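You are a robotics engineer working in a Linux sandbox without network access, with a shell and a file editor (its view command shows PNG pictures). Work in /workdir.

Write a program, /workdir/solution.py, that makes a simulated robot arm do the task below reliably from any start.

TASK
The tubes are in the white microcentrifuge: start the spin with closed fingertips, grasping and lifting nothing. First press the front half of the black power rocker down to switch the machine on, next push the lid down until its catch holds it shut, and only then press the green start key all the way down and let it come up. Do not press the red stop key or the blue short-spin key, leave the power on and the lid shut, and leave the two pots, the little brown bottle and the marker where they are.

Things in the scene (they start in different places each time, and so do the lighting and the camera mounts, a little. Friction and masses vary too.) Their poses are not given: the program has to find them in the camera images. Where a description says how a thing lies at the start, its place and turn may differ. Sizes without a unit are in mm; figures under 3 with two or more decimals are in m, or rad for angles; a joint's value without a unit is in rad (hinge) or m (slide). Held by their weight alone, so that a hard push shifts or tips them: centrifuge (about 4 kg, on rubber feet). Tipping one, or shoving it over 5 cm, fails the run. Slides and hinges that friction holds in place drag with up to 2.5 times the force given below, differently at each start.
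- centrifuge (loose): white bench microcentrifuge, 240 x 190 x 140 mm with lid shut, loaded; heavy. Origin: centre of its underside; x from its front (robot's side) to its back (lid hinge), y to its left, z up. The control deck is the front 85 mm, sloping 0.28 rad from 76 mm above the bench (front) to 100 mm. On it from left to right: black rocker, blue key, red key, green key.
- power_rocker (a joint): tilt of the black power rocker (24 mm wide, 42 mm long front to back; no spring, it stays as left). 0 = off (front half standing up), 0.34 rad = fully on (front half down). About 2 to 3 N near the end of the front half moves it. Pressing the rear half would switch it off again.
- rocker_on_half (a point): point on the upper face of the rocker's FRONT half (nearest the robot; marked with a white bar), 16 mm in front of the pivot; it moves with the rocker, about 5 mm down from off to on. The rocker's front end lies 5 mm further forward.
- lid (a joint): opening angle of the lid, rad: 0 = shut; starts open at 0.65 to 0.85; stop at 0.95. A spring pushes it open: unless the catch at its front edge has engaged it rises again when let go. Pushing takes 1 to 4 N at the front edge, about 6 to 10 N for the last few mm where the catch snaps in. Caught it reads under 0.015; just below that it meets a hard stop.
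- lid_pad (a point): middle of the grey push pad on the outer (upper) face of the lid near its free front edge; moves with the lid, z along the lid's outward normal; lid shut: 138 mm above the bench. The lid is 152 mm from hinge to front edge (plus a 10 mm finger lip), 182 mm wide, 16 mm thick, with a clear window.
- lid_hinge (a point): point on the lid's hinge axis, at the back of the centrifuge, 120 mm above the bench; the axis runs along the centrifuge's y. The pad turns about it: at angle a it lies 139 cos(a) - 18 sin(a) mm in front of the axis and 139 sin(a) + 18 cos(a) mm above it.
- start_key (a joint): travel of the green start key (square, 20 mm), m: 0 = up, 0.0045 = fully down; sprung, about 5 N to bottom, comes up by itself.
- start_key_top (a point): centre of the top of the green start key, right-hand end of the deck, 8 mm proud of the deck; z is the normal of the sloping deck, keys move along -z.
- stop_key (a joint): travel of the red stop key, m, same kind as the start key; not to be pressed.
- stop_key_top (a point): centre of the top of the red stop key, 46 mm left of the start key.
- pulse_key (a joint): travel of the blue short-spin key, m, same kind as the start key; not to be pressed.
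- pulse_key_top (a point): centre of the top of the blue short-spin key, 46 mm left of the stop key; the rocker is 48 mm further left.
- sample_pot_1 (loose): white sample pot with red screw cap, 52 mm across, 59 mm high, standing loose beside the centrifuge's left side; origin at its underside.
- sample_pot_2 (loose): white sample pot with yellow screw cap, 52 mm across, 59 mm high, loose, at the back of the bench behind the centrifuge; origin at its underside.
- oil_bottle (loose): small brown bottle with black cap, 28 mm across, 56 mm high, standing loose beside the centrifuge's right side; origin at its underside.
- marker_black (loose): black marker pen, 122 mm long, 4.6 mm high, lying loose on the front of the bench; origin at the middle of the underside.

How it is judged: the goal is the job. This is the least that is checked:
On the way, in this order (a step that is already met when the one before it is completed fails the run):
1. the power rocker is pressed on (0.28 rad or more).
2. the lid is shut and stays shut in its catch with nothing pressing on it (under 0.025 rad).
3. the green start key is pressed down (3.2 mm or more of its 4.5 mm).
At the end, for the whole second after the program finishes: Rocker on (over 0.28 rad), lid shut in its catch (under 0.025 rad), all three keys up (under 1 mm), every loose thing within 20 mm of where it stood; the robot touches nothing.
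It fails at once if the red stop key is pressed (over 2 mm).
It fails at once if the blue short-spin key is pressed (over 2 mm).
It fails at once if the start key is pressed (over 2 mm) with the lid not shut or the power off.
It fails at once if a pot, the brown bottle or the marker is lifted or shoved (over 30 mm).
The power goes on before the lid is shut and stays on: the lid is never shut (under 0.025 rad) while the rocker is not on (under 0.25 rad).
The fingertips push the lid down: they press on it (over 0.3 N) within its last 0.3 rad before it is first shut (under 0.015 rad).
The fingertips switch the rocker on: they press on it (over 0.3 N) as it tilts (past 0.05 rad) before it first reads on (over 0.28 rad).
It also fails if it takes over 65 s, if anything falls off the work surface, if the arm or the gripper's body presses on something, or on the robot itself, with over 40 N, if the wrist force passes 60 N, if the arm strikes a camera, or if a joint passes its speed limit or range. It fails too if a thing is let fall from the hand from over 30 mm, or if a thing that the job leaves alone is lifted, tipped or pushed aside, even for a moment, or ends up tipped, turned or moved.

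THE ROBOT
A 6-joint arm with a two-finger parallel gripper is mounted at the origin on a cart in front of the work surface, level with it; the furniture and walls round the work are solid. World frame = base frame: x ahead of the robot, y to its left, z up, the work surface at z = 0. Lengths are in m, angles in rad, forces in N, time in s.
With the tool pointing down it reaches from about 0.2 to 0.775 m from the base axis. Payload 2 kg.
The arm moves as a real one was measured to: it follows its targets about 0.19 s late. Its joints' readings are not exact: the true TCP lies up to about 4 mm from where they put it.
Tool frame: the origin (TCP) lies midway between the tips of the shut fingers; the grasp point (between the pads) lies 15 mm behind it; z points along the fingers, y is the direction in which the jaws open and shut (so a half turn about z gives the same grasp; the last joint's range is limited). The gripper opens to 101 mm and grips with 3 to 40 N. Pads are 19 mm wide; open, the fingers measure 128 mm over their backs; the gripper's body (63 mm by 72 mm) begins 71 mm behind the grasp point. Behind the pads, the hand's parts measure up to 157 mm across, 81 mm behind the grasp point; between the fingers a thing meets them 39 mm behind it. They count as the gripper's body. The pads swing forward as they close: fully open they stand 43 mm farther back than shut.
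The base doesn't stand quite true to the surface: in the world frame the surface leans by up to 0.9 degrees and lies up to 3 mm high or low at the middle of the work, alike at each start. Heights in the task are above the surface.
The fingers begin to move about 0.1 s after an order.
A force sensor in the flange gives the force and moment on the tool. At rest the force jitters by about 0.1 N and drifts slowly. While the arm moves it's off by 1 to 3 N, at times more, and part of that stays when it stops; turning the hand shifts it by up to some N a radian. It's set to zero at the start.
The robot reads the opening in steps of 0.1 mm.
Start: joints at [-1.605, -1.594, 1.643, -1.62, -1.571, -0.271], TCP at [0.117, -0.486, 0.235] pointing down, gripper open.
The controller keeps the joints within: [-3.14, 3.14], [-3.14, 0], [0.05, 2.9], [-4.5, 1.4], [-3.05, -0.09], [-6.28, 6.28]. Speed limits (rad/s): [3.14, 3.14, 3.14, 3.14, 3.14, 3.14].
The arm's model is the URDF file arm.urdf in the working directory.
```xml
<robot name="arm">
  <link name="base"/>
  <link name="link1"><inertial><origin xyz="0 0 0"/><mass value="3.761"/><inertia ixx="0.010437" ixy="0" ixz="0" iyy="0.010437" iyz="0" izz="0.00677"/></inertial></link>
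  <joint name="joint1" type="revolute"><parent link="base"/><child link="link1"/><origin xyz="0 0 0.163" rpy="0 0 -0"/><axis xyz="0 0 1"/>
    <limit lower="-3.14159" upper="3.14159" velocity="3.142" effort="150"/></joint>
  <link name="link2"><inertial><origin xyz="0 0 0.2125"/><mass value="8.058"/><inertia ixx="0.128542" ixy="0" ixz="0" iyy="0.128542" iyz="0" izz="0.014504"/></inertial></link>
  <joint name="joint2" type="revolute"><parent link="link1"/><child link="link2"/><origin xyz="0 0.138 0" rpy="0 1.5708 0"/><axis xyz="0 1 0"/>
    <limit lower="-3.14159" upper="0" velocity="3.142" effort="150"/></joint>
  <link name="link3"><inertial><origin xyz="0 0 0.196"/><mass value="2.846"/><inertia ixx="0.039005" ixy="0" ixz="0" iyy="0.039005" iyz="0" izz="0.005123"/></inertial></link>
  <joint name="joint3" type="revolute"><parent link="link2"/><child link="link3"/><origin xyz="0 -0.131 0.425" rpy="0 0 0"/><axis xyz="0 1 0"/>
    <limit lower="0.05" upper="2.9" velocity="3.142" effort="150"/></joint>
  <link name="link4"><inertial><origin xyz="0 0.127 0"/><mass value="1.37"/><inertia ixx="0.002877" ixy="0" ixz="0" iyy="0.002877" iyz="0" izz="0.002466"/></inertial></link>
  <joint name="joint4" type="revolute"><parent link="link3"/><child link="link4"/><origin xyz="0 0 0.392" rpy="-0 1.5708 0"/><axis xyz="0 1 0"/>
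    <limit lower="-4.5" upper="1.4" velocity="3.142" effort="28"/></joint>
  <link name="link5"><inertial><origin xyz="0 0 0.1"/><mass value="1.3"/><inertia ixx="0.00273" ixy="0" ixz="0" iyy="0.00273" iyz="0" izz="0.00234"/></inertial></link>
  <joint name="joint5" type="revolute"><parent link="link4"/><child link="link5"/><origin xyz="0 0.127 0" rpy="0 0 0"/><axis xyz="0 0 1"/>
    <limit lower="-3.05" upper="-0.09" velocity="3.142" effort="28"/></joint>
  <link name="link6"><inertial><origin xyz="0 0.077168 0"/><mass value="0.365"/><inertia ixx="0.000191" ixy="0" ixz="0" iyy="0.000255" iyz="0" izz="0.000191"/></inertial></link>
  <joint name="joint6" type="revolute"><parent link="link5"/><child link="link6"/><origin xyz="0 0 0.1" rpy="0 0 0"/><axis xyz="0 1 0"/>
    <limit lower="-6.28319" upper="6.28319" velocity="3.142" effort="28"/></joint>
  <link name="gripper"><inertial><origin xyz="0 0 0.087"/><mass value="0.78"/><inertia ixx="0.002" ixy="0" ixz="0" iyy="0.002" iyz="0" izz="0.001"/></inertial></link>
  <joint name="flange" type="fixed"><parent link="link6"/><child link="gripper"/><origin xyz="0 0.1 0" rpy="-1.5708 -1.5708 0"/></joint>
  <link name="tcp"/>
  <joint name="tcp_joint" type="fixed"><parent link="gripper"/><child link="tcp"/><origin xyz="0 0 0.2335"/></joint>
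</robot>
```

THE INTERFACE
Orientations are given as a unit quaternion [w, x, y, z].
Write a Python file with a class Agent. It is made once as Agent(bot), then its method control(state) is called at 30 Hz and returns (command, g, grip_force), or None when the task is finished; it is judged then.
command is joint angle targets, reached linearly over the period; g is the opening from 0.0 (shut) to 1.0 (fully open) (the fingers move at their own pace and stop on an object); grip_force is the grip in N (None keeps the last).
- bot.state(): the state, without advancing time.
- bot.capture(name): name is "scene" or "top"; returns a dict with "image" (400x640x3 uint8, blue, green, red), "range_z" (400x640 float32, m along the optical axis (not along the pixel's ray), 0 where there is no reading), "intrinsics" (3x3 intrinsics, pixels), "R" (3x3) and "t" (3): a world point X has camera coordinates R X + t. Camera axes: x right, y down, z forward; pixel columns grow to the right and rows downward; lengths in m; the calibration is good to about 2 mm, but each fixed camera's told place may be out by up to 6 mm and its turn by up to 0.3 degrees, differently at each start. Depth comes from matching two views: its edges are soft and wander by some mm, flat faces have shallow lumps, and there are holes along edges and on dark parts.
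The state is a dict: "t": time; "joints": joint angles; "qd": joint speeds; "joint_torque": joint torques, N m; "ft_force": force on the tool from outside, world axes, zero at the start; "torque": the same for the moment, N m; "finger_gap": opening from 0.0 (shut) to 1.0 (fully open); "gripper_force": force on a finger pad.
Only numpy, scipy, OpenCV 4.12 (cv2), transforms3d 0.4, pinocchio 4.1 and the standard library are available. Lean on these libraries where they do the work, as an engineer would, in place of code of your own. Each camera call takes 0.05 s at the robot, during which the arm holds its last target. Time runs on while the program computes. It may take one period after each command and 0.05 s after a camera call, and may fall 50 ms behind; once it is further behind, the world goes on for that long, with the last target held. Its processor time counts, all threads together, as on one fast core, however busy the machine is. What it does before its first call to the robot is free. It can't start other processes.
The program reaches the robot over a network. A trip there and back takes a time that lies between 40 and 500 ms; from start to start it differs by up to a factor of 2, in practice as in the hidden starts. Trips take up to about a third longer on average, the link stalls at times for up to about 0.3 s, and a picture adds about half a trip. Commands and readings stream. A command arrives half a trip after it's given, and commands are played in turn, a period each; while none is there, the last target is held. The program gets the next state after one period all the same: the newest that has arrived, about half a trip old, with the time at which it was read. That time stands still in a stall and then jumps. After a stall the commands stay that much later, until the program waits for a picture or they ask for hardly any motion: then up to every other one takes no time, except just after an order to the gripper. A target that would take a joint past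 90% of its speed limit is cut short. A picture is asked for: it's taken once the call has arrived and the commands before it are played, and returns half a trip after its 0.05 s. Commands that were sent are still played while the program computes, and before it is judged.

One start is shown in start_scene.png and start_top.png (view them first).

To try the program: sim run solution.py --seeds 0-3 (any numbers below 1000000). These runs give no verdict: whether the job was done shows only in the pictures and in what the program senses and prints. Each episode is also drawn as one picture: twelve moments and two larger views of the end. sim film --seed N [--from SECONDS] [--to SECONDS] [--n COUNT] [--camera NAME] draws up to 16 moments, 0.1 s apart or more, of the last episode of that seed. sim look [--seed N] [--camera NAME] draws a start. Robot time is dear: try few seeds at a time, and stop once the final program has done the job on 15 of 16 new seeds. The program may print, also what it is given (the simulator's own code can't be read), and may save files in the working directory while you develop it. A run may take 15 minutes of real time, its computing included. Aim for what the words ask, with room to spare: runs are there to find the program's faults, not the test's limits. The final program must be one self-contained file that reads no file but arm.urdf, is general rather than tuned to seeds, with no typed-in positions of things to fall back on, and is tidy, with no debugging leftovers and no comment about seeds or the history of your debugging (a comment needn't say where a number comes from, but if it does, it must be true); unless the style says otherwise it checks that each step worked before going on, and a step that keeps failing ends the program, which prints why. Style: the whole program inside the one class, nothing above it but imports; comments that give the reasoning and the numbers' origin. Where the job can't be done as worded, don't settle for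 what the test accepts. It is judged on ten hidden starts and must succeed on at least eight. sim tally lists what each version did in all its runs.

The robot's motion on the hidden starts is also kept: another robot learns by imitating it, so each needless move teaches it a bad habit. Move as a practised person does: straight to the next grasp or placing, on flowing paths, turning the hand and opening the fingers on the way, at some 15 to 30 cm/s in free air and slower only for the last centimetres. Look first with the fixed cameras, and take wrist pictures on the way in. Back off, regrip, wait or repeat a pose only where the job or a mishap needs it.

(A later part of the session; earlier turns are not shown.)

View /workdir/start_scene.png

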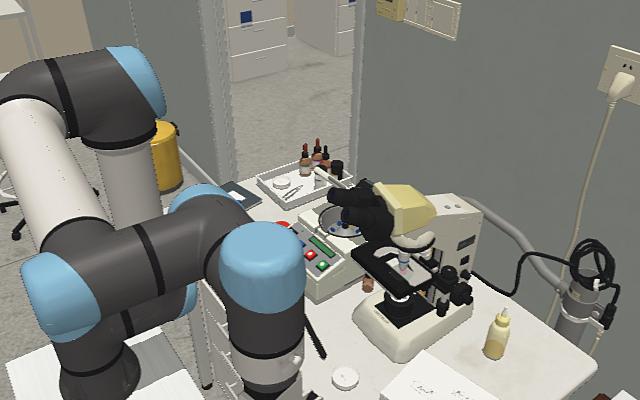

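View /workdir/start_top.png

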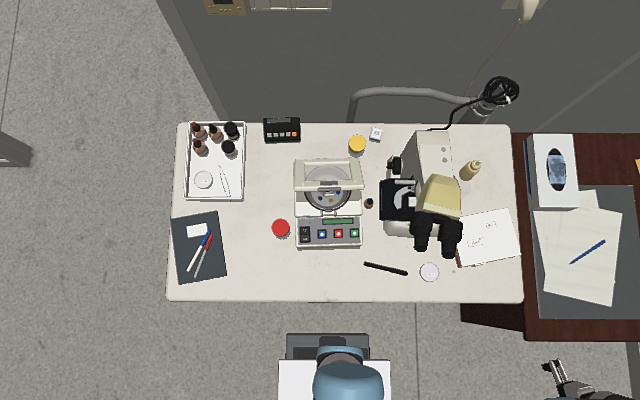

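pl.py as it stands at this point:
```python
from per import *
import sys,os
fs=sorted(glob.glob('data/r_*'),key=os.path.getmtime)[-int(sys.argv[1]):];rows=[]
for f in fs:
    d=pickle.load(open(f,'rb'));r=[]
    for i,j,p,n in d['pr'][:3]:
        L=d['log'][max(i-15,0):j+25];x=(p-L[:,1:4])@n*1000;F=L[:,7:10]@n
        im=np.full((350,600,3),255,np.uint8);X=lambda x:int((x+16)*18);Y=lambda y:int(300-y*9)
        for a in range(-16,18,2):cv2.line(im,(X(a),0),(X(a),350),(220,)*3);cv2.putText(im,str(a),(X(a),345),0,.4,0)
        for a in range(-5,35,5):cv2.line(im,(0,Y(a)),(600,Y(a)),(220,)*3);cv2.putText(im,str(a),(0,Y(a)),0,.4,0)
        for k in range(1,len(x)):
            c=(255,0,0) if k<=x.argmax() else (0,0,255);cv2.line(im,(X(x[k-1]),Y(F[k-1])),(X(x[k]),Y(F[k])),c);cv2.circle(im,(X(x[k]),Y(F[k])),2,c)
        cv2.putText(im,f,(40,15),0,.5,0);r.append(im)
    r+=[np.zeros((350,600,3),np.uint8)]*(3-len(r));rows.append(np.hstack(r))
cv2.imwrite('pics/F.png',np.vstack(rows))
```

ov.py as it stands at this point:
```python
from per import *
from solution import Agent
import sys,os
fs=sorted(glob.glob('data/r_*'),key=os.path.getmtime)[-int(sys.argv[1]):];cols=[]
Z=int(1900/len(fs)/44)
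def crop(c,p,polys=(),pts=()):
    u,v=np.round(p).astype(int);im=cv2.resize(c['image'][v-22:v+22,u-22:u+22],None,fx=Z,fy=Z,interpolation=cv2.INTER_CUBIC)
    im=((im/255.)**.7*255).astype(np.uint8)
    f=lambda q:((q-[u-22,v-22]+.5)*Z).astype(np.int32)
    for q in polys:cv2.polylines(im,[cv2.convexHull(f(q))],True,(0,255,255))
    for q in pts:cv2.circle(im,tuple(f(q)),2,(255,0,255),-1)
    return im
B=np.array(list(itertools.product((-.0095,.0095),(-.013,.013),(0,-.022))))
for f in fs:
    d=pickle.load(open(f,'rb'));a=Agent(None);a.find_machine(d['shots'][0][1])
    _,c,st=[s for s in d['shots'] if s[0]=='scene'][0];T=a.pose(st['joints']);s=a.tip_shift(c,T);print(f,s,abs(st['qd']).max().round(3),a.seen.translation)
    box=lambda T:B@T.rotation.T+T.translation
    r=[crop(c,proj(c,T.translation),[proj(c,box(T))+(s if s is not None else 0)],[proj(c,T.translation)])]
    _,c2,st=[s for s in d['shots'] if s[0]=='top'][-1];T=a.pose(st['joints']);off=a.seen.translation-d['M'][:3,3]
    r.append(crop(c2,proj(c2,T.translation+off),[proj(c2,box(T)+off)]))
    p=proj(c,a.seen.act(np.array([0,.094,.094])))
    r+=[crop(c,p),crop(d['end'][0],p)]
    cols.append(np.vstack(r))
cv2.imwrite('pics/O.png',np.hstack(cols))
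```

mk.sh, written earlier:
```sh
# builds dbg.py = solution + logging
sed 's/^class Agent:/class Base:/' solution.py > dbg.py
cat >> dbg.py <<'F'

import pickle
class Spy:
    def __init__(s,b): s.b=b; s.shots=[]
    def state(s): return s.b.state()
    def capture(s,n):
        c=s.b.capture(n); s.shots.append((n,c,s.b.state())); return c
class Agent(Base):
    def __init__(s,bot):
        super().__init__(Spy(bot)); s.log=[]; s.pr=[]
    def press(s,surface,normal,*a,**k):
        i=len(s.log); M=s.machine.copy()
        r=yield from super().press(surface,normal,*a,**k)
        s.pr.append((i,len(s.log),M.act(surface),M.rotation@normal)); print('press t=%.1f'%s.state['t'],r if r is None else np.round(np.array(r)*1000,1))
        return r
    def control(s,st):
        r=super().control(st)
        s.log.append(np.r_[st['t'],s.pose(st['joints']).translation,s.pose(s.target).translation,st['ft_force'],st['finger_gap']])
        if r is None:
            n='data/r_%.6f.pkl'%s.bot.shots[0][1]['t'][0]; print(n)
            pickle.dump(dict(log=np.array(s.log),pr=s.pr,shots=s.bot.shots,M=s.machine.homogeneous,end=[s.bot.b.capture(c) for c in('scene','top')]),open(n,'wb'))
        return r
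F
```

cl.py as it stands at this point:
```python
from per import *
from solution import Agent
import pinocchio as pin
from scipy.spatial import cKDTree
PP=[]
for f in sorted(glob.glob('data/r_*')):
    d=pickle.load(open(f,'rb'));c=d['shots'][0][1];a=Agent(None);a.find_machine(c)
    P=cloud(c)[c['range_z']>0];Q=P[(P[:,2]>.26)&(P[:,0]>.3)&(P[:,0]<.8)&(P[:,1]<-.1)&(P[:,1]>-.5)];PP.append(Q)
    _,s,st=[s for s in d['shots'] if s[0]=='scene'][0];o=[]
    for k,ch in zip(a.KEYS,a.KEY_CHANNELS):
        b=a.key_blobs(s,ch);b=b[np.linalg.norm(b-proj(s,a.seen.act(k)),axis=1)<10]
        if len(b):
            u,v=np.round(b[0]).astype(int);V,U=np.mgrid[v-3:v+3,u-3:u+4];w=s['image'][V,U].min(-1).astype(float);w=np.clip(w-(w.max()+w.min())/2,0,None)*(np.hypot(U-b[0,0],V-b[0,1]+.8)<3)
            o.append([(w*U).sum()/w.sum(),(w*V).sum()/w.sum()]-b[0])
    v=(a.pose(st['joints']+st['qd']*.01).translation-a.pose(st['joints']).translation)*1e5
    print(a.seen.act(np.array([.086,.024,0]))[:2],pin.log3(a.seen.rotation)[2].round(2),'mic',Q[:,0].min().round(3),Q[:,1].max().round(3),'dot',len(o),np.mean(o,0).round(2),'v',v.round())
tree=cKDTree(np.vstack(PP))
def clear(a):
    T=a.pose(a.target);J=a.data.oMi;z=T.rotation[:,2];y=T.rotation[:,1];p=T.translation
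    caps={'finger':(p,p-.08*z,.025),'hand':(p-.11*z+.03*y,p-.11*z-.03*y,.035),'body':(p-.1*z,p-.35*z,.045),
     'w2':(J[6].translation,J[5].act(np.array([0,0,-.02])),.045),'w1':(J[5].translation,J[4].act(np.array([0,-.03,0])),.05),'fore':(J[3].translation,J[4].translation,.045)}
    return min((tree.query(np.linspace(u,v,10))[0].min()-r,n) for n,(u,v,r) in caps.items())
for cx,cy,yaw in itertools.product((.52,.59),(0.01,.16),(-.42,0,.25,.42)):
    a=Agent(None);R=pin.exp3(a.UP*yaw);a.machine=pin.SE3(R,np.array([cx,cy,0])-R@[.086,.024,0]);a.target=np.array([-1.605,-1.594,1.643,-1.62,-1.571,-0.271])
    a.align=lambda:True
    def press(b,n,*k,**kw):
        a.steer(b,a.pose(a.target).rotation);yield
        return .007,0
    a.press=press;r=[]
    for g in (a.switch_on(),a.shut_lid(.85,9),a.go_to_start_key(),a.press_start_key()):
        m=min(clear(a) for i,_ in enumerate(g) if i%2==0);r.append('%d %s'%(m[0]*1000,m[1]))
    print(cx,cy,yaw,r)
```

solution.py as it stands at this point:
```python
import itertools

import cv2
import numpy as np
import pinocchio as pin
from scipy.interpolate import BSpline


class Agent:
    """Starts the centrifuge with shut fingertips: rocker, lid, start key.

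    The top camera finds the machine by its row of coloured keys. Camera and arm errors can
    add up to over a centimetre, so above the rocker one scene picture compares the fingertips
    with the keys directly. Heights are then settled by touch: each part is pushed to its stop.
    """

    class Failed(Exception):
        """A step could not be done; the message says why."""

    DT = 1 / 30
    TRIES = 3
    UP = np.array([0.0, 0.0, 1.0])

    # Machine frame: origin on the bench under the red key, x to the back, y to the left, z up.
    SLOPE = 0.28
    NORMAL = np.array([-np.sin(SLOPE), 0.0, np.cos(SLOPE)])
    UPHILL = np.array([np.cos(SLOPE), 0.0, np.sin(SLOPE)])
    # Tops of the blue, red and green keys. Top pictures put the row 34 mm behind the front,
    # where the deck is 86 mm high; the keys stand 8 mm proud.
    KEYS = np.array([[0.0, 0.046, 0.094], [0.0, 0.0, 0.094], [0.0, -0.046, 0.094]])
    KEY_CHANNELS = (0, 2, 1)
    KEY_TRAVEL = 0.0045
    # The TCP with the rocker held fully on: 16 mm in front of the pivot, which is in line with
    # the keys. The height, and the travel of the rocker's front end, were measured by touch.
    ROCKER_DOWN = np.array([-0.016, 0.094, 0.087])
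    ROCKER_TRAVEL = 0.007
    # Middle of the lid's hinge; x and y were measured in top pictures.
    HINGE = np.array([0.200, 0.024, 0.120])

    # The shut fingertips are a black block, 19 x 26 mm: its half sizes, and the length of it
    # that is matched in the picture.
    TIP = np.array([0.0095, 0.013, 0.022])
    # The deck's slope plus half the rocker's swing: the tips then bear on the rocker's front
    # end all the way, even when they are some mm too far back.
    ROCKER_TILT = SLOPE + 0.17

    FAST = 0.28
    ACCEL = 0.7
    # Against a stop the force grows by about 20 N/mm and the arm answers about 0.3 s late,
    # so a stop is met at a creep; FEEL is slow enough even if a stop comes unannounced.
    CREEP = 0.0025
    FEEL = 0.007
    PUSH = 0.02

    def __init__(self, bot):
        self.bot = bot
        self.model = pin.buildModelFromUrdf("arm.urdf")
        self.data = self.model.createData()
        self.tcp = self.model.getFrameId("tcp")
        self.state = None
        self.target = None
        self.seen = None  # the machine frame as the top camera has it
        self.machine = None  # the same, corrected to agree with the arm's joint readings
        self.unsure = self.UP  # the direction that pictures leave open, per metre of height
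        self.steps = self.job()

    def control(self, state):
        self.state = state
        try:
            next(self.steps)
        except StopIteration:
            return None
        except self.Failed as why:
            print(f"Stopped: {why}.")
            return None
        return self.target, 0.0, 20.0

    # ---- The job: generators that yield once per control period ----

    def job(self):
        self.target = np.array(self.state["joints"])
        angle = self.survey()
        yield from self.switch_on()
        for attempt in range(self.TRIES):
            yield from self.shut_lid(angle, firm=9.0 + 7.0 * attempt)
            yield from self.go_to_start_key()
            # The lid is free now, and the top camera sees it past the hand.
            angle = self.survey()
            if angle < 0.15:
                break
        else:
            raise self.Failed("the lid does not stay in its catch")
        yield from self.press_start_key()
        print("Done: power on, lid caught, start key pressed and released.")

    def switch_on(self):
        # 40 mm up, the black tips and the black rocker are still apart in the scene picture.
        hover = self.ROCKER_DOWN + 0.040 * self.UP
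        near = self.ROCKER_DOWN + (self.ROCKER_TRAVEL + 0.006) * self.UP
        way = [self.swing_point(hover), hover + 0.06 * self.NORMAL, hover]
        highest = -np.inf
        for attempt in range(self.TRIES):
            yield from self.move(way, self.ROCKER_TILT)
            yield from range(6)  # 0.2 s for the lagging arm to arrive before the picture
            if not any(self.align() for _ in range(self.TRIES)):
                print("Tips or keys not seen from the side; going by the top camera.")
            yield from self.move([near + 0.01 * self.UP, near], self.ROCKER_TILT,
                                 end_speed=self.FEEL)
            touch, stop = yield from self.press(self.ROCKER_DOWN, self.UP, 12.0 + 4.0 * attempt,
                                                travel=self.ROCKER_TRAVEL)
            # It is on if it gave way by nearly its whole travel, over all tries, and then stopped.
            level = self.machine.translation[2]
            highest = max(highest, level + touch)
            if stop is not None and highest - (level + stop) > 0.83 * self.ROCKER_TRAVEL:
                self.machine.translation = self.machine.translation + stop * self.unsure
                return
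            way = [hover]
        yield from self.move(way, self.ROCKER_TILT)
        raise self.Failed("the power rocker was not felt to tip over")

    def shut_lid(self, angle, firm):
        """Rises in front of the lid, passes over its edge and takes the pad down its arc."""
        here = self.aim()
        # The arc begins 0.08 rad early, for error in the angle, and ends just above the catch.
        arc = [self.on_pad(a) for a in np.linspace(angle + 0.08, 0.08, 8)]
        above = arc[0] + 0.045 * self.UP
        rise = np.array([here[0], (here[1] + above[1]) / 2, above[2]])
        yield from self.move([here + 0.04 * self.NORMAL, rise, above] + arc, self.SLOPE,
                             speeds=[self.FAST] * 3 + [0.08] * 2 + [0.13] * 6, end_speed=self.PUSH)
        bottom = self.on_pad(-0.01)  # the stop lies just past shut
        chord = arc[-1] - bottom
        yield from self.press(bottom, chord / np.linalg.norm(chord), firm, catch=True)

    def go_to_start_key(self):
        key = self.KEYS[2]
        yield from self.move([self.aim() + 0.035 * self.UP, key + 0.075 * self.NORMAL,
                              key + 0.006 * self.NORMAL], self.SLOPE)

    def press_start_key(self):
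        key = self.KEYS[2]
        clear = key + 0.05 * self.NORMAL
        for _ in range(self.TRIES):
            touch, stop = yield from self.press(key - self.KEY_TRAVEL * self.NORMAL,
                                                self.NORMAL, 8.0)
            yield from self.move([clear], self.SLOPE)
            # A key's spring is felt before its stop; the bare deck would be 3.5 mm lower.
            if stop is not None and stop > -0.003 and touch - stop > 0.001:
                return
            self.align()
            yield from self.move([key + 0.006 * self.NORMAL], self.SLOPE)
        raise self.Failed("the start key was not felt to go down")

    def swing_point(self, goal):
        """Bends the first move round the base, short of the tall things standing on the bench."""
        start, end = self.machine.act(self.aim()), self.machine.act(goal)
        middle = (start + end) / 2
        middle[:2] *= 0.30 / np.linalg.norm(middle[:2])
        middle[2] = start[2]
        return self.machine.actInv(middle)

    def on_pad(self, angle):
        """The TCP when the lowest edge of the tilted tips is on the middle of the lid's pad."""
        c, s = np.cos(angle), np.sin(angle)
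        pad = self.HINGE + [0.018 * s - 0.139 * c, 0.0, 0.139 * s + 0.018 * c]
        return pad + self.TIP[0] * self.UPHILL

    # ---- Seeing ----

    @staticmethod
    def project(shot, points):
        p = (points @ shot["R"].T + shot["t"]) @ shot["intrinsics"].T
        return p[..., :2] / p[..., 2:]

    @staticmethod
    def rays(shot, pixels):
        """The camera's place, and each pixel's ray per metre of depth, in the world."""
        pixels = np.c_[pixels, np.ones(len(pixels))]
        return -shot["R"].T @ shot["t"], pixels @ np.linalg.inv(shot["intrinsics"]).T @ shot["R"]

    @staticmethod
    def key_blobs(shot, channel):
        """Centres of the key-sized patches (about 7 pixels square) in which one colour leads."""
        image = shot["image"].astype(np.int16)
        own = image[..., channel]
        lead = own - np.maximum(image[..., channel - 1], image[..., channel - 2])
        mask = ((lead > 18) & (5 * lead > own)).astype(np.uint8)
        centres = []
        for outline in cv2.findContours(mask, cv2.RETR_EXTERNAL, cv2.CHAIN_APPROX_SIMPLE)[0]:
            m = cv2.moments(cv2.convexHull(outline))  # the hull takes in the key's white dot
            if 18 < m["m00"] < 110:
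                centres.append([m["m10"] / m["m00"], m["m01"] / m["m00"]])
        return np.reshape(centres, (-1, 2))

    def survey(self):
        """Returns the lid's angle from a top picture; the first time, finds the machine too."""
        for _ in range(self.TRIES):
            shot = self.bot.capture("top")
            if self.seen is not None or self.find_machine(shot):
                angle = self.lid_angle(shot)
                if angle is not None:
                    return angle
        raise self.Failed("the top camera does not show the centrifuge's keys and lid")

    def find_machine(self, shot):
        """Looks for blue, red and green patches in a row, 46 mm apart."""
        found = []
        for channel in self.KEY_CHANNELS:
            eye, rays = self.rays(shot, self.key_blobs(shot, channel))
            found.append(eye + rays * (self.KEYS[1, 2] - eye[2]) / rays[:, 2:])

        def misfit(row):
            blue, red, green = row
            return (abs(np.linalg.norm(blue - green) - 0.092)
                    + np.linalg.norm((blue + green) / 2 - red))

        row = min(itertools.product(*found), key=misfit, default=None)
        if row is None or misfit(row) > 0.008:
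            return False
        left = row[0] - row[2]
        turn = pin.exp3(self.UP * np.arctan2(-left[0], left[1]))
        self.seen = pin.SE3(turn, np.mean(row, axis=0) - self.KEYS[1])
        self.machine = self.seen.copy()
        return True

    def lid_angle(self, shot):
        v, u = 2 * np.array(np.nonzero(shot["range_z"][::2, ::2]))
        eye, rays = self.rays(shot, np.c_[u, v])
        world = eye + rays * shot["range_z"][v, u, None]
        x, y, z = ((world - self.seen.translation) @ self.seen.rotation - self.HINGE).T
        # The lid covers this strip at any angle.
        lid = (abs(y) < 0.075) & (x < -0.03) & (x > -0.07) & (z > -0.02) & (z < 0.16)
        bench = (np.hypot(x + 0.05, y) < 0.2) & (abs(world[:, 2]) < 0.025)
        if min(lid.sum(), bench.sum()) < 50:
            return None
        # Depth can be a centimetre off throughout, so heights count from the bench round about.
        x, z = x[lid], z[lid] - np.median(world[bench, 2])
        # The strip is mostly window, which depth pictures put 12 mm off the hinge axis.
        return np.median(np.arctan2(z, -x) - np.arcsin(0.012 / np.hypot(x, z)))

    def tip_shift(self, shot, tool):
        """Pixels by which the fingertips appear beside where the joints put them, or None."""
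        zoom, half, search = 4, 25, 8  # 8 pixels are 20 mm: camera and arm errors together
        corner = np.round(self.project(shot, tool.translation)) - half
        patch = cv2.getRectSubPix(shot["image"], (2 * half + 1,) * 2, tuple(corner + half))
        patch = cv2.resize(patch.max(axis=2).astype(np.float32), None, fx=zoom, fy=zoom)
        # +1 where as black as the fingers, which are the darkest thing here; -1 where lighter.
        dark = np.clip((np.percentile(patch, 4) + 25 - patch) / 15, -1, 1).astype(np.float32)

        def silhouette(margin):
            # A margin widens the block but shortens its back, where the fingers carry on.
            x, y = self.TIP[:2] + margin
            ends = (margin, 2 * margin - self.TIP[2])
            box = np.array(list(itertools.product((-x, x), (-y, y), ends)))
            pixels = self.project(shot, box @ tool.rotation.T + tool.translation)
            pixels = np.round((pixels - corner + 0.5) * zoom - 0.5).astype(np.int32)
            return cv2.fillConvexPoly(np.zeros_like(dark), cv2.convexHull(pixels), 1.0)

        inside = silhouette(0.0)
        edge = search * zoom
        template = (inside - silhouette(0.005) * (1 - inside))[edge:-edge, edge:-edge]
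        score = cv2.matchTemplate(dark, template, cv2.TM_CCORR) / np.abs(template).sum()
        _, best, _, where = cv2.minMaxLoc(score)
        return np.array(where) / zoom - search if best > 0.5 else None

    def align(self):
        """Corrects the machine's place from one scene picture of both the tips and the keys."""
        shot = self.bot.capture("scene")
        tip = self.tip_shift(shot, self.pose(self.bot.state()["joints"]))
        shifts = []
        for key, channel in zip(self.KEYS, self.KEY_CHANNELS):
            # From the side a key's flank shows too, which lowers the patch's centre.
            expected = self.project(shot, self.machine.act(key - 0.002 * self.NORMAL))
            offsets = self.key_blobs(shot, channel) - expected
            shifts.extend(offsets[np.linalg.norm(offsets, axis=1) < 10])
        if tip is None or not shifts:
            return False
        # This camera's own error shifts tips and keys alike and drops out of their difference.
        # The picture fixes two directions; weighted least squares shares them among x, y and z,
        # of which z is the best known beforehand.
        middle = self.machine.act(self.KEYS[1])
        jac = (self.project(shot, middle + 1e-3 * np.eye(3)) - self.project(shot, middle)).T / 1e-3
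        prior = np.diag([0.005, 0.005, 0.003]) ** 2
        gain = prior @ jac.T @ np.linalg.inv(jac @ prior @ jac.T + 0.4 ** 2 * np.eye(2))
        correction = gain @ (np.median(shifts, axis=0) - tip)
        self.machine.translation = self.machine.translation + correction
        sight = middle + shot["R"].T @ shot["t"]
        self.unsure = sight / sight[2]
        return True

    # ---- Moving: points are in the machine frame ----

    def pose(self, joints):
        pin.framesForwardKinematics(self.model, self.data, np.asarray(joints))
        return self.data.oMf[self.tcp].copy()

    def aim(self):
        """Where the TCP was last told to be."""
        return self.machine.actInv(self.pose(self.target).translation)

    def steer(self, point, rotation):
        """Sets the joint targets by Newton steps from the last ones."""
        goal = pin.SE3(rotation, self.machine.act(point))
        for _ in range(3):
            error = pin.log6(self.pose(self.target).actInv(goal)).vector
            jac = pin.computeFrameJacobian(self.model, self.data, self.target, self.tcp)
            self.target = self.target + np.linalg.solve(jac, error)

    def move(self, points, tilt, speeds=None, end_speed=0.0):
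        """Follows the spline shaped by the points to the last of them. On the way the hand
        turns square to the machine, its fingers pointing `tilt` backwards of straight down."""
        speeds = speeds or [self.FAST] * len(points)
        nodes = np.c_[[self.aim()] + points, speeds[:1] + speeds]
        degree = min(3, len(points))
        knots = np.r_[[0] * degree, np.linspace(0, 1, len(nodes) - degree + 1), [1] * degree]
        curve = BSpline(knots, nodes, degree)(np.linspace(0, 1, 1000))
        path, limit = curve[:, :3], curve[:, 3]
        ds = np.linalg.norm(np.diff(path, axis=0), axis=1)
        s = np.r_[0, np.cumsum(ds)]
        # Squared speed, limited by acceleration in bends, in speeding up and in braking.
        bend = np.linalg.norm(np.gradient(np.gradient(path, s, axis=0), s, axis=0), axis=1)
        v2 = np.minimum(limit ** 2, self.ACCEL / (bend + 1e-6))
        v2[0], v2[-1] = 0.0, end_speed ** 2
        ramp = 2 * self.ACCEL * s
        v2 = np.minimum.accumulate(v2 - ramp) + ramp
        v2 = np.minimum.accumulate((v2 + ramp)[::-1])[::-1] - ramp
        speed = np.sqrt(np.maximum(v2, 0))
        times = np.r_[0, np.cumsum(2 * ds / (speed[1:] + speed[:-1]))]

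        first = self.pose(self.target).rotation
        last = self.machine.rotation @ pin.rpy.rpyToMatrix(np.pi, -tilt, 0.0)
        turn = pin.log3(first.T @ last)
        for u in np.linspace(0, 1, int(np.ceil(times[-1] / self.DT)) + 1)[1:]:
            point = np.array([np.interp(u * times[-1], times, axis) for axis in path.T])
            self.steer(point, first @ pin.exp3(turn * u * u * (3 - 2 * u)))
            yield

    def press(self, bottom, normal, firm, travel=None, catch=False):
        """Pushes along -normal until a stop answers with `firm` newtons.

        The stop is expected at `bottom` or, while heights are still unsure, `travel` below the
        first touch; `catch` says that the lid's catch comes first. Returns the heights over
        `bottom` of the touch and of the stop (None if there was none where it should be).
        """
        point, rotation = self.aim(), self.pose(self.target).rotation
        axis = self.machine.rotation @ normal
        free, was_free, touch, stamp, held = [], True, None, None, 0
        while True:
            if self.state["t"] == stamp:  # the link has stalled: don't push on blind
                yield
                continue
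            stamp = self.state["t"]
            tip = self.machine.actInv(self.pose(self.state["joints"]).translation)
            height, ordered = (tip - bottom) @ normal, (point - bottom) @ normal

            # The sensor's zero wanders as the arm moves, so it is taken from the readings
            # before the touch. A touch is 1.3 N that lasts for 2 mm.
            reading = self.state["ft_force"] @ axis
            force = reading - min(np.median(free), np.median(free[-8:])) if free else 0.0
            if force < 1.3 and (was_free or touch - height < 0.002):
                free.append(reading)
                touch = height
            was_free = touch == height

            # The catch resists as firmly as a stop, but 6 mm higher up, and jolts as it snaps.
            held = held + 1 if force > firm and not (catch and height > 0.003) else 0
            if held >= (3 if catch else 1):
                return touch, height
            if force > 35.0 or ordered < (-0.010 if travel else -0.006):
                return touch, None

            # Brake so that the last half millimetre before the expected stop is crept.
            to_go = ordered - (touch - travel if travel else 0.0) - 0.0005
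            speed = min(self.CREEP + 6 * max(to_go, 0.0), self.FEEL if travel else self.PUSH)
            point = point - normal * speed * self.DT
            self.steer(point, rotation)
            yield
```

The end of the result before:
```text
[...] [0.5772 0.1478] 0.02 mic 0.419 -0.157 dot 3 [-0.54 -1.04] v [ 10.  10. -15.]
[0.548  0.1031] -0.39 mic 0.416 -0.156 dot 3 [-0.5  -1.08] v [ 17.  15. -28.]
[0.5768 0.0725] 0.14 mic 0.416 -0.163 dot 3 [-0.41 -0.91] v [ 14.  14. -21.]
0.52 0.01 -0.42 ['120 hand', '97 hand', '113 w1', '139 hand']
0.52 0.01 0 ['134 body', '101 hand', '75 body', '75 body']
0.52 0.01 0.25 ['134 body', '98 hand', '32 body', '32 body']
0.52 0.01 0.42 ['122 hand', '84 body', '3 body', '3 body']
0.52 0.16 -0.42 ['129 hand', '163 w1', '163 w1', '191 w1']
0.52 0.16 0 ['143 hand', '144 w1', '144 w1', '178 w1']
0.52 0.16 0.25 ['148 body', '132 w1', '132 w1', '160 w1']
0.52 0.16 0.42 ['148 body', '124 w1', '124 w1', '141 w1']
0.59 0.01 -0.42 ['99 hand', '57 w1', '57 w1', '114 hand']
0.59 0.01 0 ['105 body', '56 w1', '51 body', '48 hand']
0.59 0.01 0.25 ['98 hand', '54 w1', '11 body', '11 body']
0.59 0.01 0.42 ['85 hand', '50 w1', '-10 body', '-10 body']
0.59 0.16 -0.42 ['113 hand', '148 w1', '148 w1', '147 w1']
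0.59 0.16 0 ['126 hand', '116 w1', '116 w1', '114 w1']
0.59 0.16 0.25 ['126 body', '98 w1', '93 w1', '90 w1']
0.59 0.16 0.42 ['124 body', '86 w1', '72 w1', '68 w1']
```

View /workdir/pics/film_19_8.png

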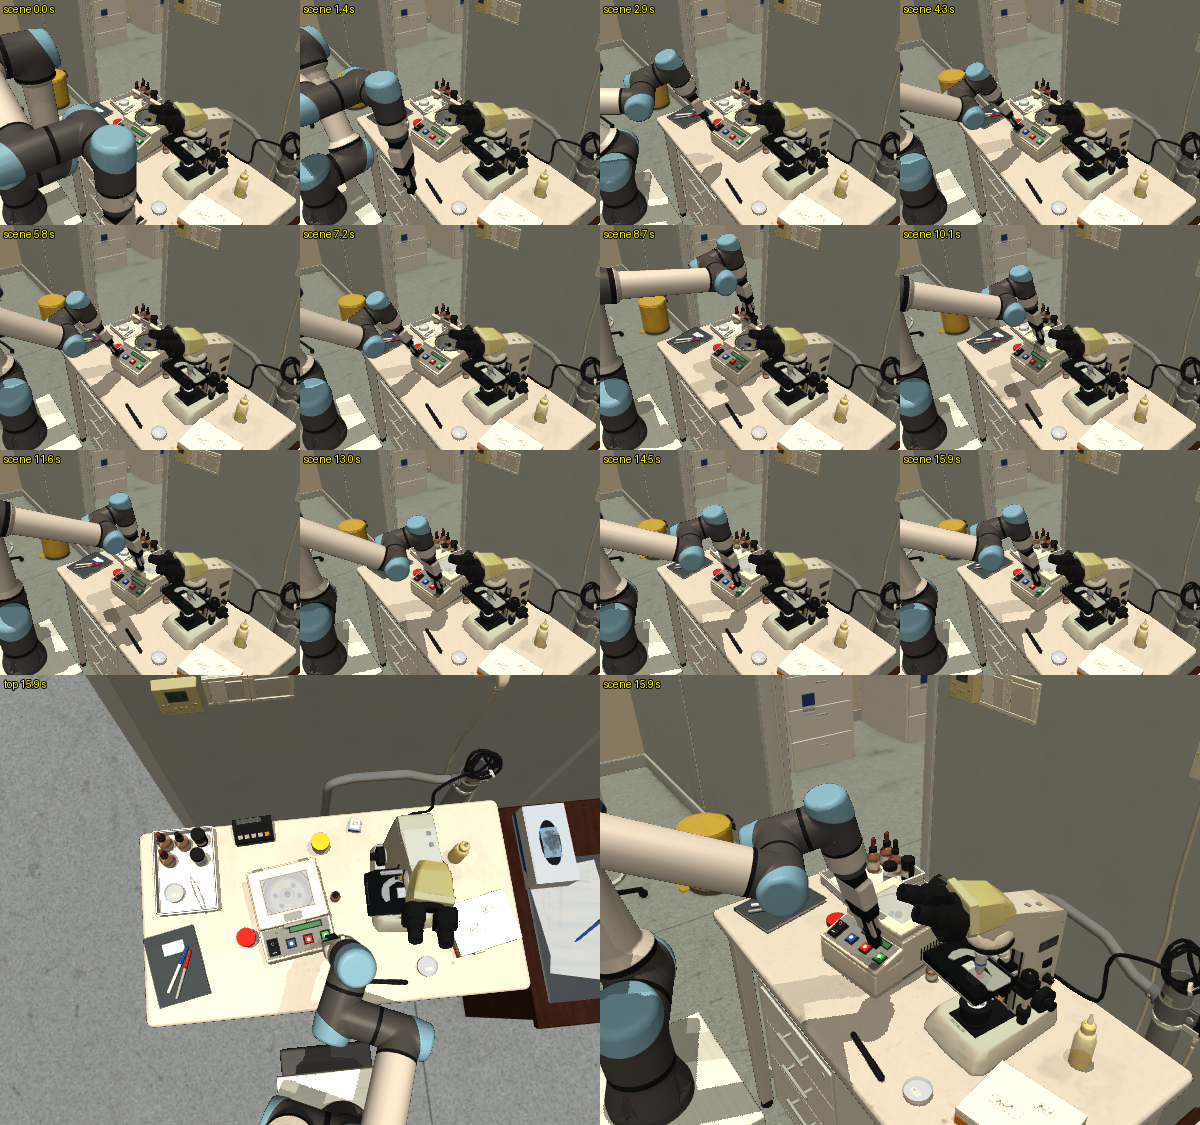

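```bash
cd /workdir; python3 - <<'E'
s=open('solution.py').read()
def R(a,b):
    global s
    assert s.count(a)==1,a
    s=s.replace(a,b)
R("key - 0.002 * self.NORMAL","key - 0.0035 * self.NORMAL")
R("""        tip = self.tip_shift(shot, self.pose(self.bot.state()["joints"]))
""","""        state = self.bot.state()  # read about 0.05 s after the picture was taken
        tip = self.tip_shift(shot, self.pose(state["joints"] - 0.05 * state["qd"]))
""")
R("""fingers carry on.
""","""fingers carry on.
            # Blurred edge pixels count as light, which takes a millimetre off the end.
""")
R("ends = (margin, 2","ends = (margin - 0.001, 2")
R("range(6)  # 0.2 s for the lagging arm to arrive before the picture","range(4)  # lets the lagging arm all but arrive before the picture")
# hand rotations
R("        highest = -np.inf\n","        hand = self.hand(self.ROCKER_TILT)\n        highest = -np.inf\n")
s=s.replace("self.move(way, self.ROCKER_TILT)","self.move(way, hand)")
R("""near], self.ROCKER_TILT,
                                 end_speed""","near], hand, end_speed")
R("+ arc, self.SLOPE,","+ arc, self.hand(self.SLOPE),")
R("""        yield from self.switch_on()
""","""        yield from self.switch_on()
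        # The start key is at the microscope's end, so there the hand never leans to the right.
        key_hand = self.hand(self.SLOPE, max_heading=0.0)
""")
R("self.go_to_start_key()","self.go_to_start_key(key_hand)");R("self.press_start_key()","self.press_start_key(key_hand)")
R("go_to_start_key(self)","go_to_start_key(self, hand)");R("press_start_key(self)","press_start_key(self, hand)")
s=s.replace("0.006 * self.NORMAL], self.SLOPE)","0.006 * self.NORMAL], hand)");R("[clear], self.SLOPE","[clear], hand")
R('''    def move(self, points, tilt, speeds=None, end_speed=0.0):
        """Follows the spline shaped by the points to the last of them. On the way the hand
        turns square to the machine, its fingers pointing `tilt` backwards of straight down."""
''','''    def hand(self, tilt, max_heading=np.pi):
        """The tool's rotation, square to the machine and leaning `tilt` towards its front."""
        heading = min(pin.log3(self.machine.rotation)[2], max_heading)
        return pin.rpy.rpyToMatrix(np.pi, -tilt, heading)

    def move(self, points, hand, speeds=None, end_speed=0.0):
        """Follows the spline shaped by the points to the last one, turning the hand on the way."""
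''')
R("""        last = self.machine.rotation @ pin.rpy.rpyToMatrix(np.pi, -tilt, 0.0)
        turn = pin.log3(first.T @ last)""","        turn = pin.log3(first.T @ hand)")
R("    FAST = 0.28\n","    # Speed and acceleration in free air.\n    FAST = 0.28\n")
open('solution.py','w').write(s)
s=open('cl.py').read().replace("a.go_to_start_key(),a.press_start_key()","a.go_to_start_key(a.hand(.28,0)),a.press_start_key(a.hand(.28,0))");open('cl.py','w').write(s)
E
python3 cl.py | tail -16; sh mk.sh && sim run dbg.py --seeds 10-13; python3 pl.py 4; python3 ov.py 4
```

View /workdir/pics/O.png

```text
0.52 0.01 -0.42 ['120 hand', '97 hand', '113 w1', '139 hand']
0.52 0.01 0 ['134 body', '101 hand', '75 body', '75 body']
0.52 0.01 0.25 ['134 body', '98 hand', '46 body', '45 body']
0.52 0.01 0.42 ['122 hand', '84 body', '27 body', '27 body']
0.52 0.16 -0.42 ['129 hand', '163 w1', '163 w1', '191 w1']
0.52 0.16 0 ['143 hand', '144 w1', '144 w1', '178 w1']
0.52 0.16 0.25 ['148 body', '132 w1', '132 w1', '160 w1']
0.52 0.16 0.42 ['148 body', '124 w1', '124 w1', '145 w1']
0.59 0.01 -0.42 ['99 hand', '57 w1', '57 w1', '114 hand']
0.59 0.01 0 ['105 body', '56 w1', '51 body', '48 hand']
0.59 0.01 0.25 ['98 hand', '54 w1', '30 body', '26 hand']
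0.59 0.01 0.42 ['85 hand', '50 w1', '16 body', '14 body']
0.59 0.16 -0.42 ['113 hand', '148 w1', '148 w1', '147 w1']
0.59 0.16 0 ['126 hand', '116 w1', '116 w1', '114 w1']
0.59 0.16 0.25 ['126 body', '98 w1', '98 w1', '94 w1']
0.59 0.16 0.42 ['124 body', '86 w1', '82 w1', '79 w1']
seed 10: ran (16.3 s)
  peaks (forces smoothed over 0.04 s; joint_speed as a share of its limit): {'wrist_N': 25.02, 'joint_speed': 0.37}
  printed:
    lid 0.759224191168902
    align True [-3.  -6.7 -3.2]
    press t=7.0 [ 7.3 -0.4]
    press t=11.4 [10.3 -0.1]
    lid 0.03156947327959905
    press t=13.9 [4.  0.3]
    Done: power on, lid caught, start key pressed and released.
    data/r_0.054681.pkl
seed 11: ran (18.04 s)
  peaks (forces smoothed over 0.04 s; joint_speed as a share of its limit): {'wrist_N': 23.21, 'joint_speed': 0.35}
  printed:
    lid 0.6844724138192632
    align True [ 4.7 -5.9 -1.1]
    press t=7.3 [ 7.3 -0.1]
    press t=12.4 [44.4 -1.9]
    lid -0.0008014478611660797
    press t=15.6 [ 3.5 -1.1]
    Done: power on, lid caught, start key pressed and released.
    data/r_0.051654.pkl
seed 12: ran (17.62 s)
  peaks (forces smoothed over 0.04 s; joint_speed as a share of its limit): {'wrist_N': 20.99, 'joint_speed': 0.39}
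  printed:
    lid 0.689395817396472
    align False [0. 0. 0.]
    align False [0. 0. 0.]
    align False [0. 0. 0.]
    Tips or keys not seen from the side; going by the top camera.
    press t=8.0 [ 4.1 -3.4]
    press t=12.5 [ 9.4 -0.9]
    lid -0.02944477722241981
    press t=15.3 [ 4.5 -0.6]
    Done: power on, lid caught, start key pressed and released.
    data/r_0.038686.pkl
seed 13: ran (15.87 s)
  peaks (forces smoothed over 0.04 s; joint_speed as a share of its limit): {'wrist_N': 23.1, 'joint_speed': 0.43}
  printed:
    lid 0.6803411290015589
    align True [-6.4 -4.5 -3.1]
    press t=6.7 [ 6.1 -1.1]
    press t=11.1 [ 9.8 -0.2]
    lid 0.013526660263469326
    press t=13.5 [5.9 0.4]
    Done: power on, lid caught, start key pressed and released.
    data/r_0.080201.pkl
seed 10 drawn, picture: /workdir/pics/film_23_10.png
seed 11 drawn, picture: /workdir/pics/film_23_11.png
seed 12 drawn, picture: /workdir/pics/film_23_12.png
seed 13 drawn, picture: /workdir/pics/film_23_13.png
4 run
data/r_0.054681.pkl [ 0. -5.] 0.158 [0.4564 0.0543 0.    ]
data/r_0.080201.pkl [-0.5 -2. ] 0.096 [0.4201 0.1054 0.    ]
data/r_0.038686.pkl None 0.1 [0.4575 0.1265 0.    ]
data/r_0.051654.pkl [-2.75  0.  ] 0.068 [0.5172 0.063  0.    ]
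```

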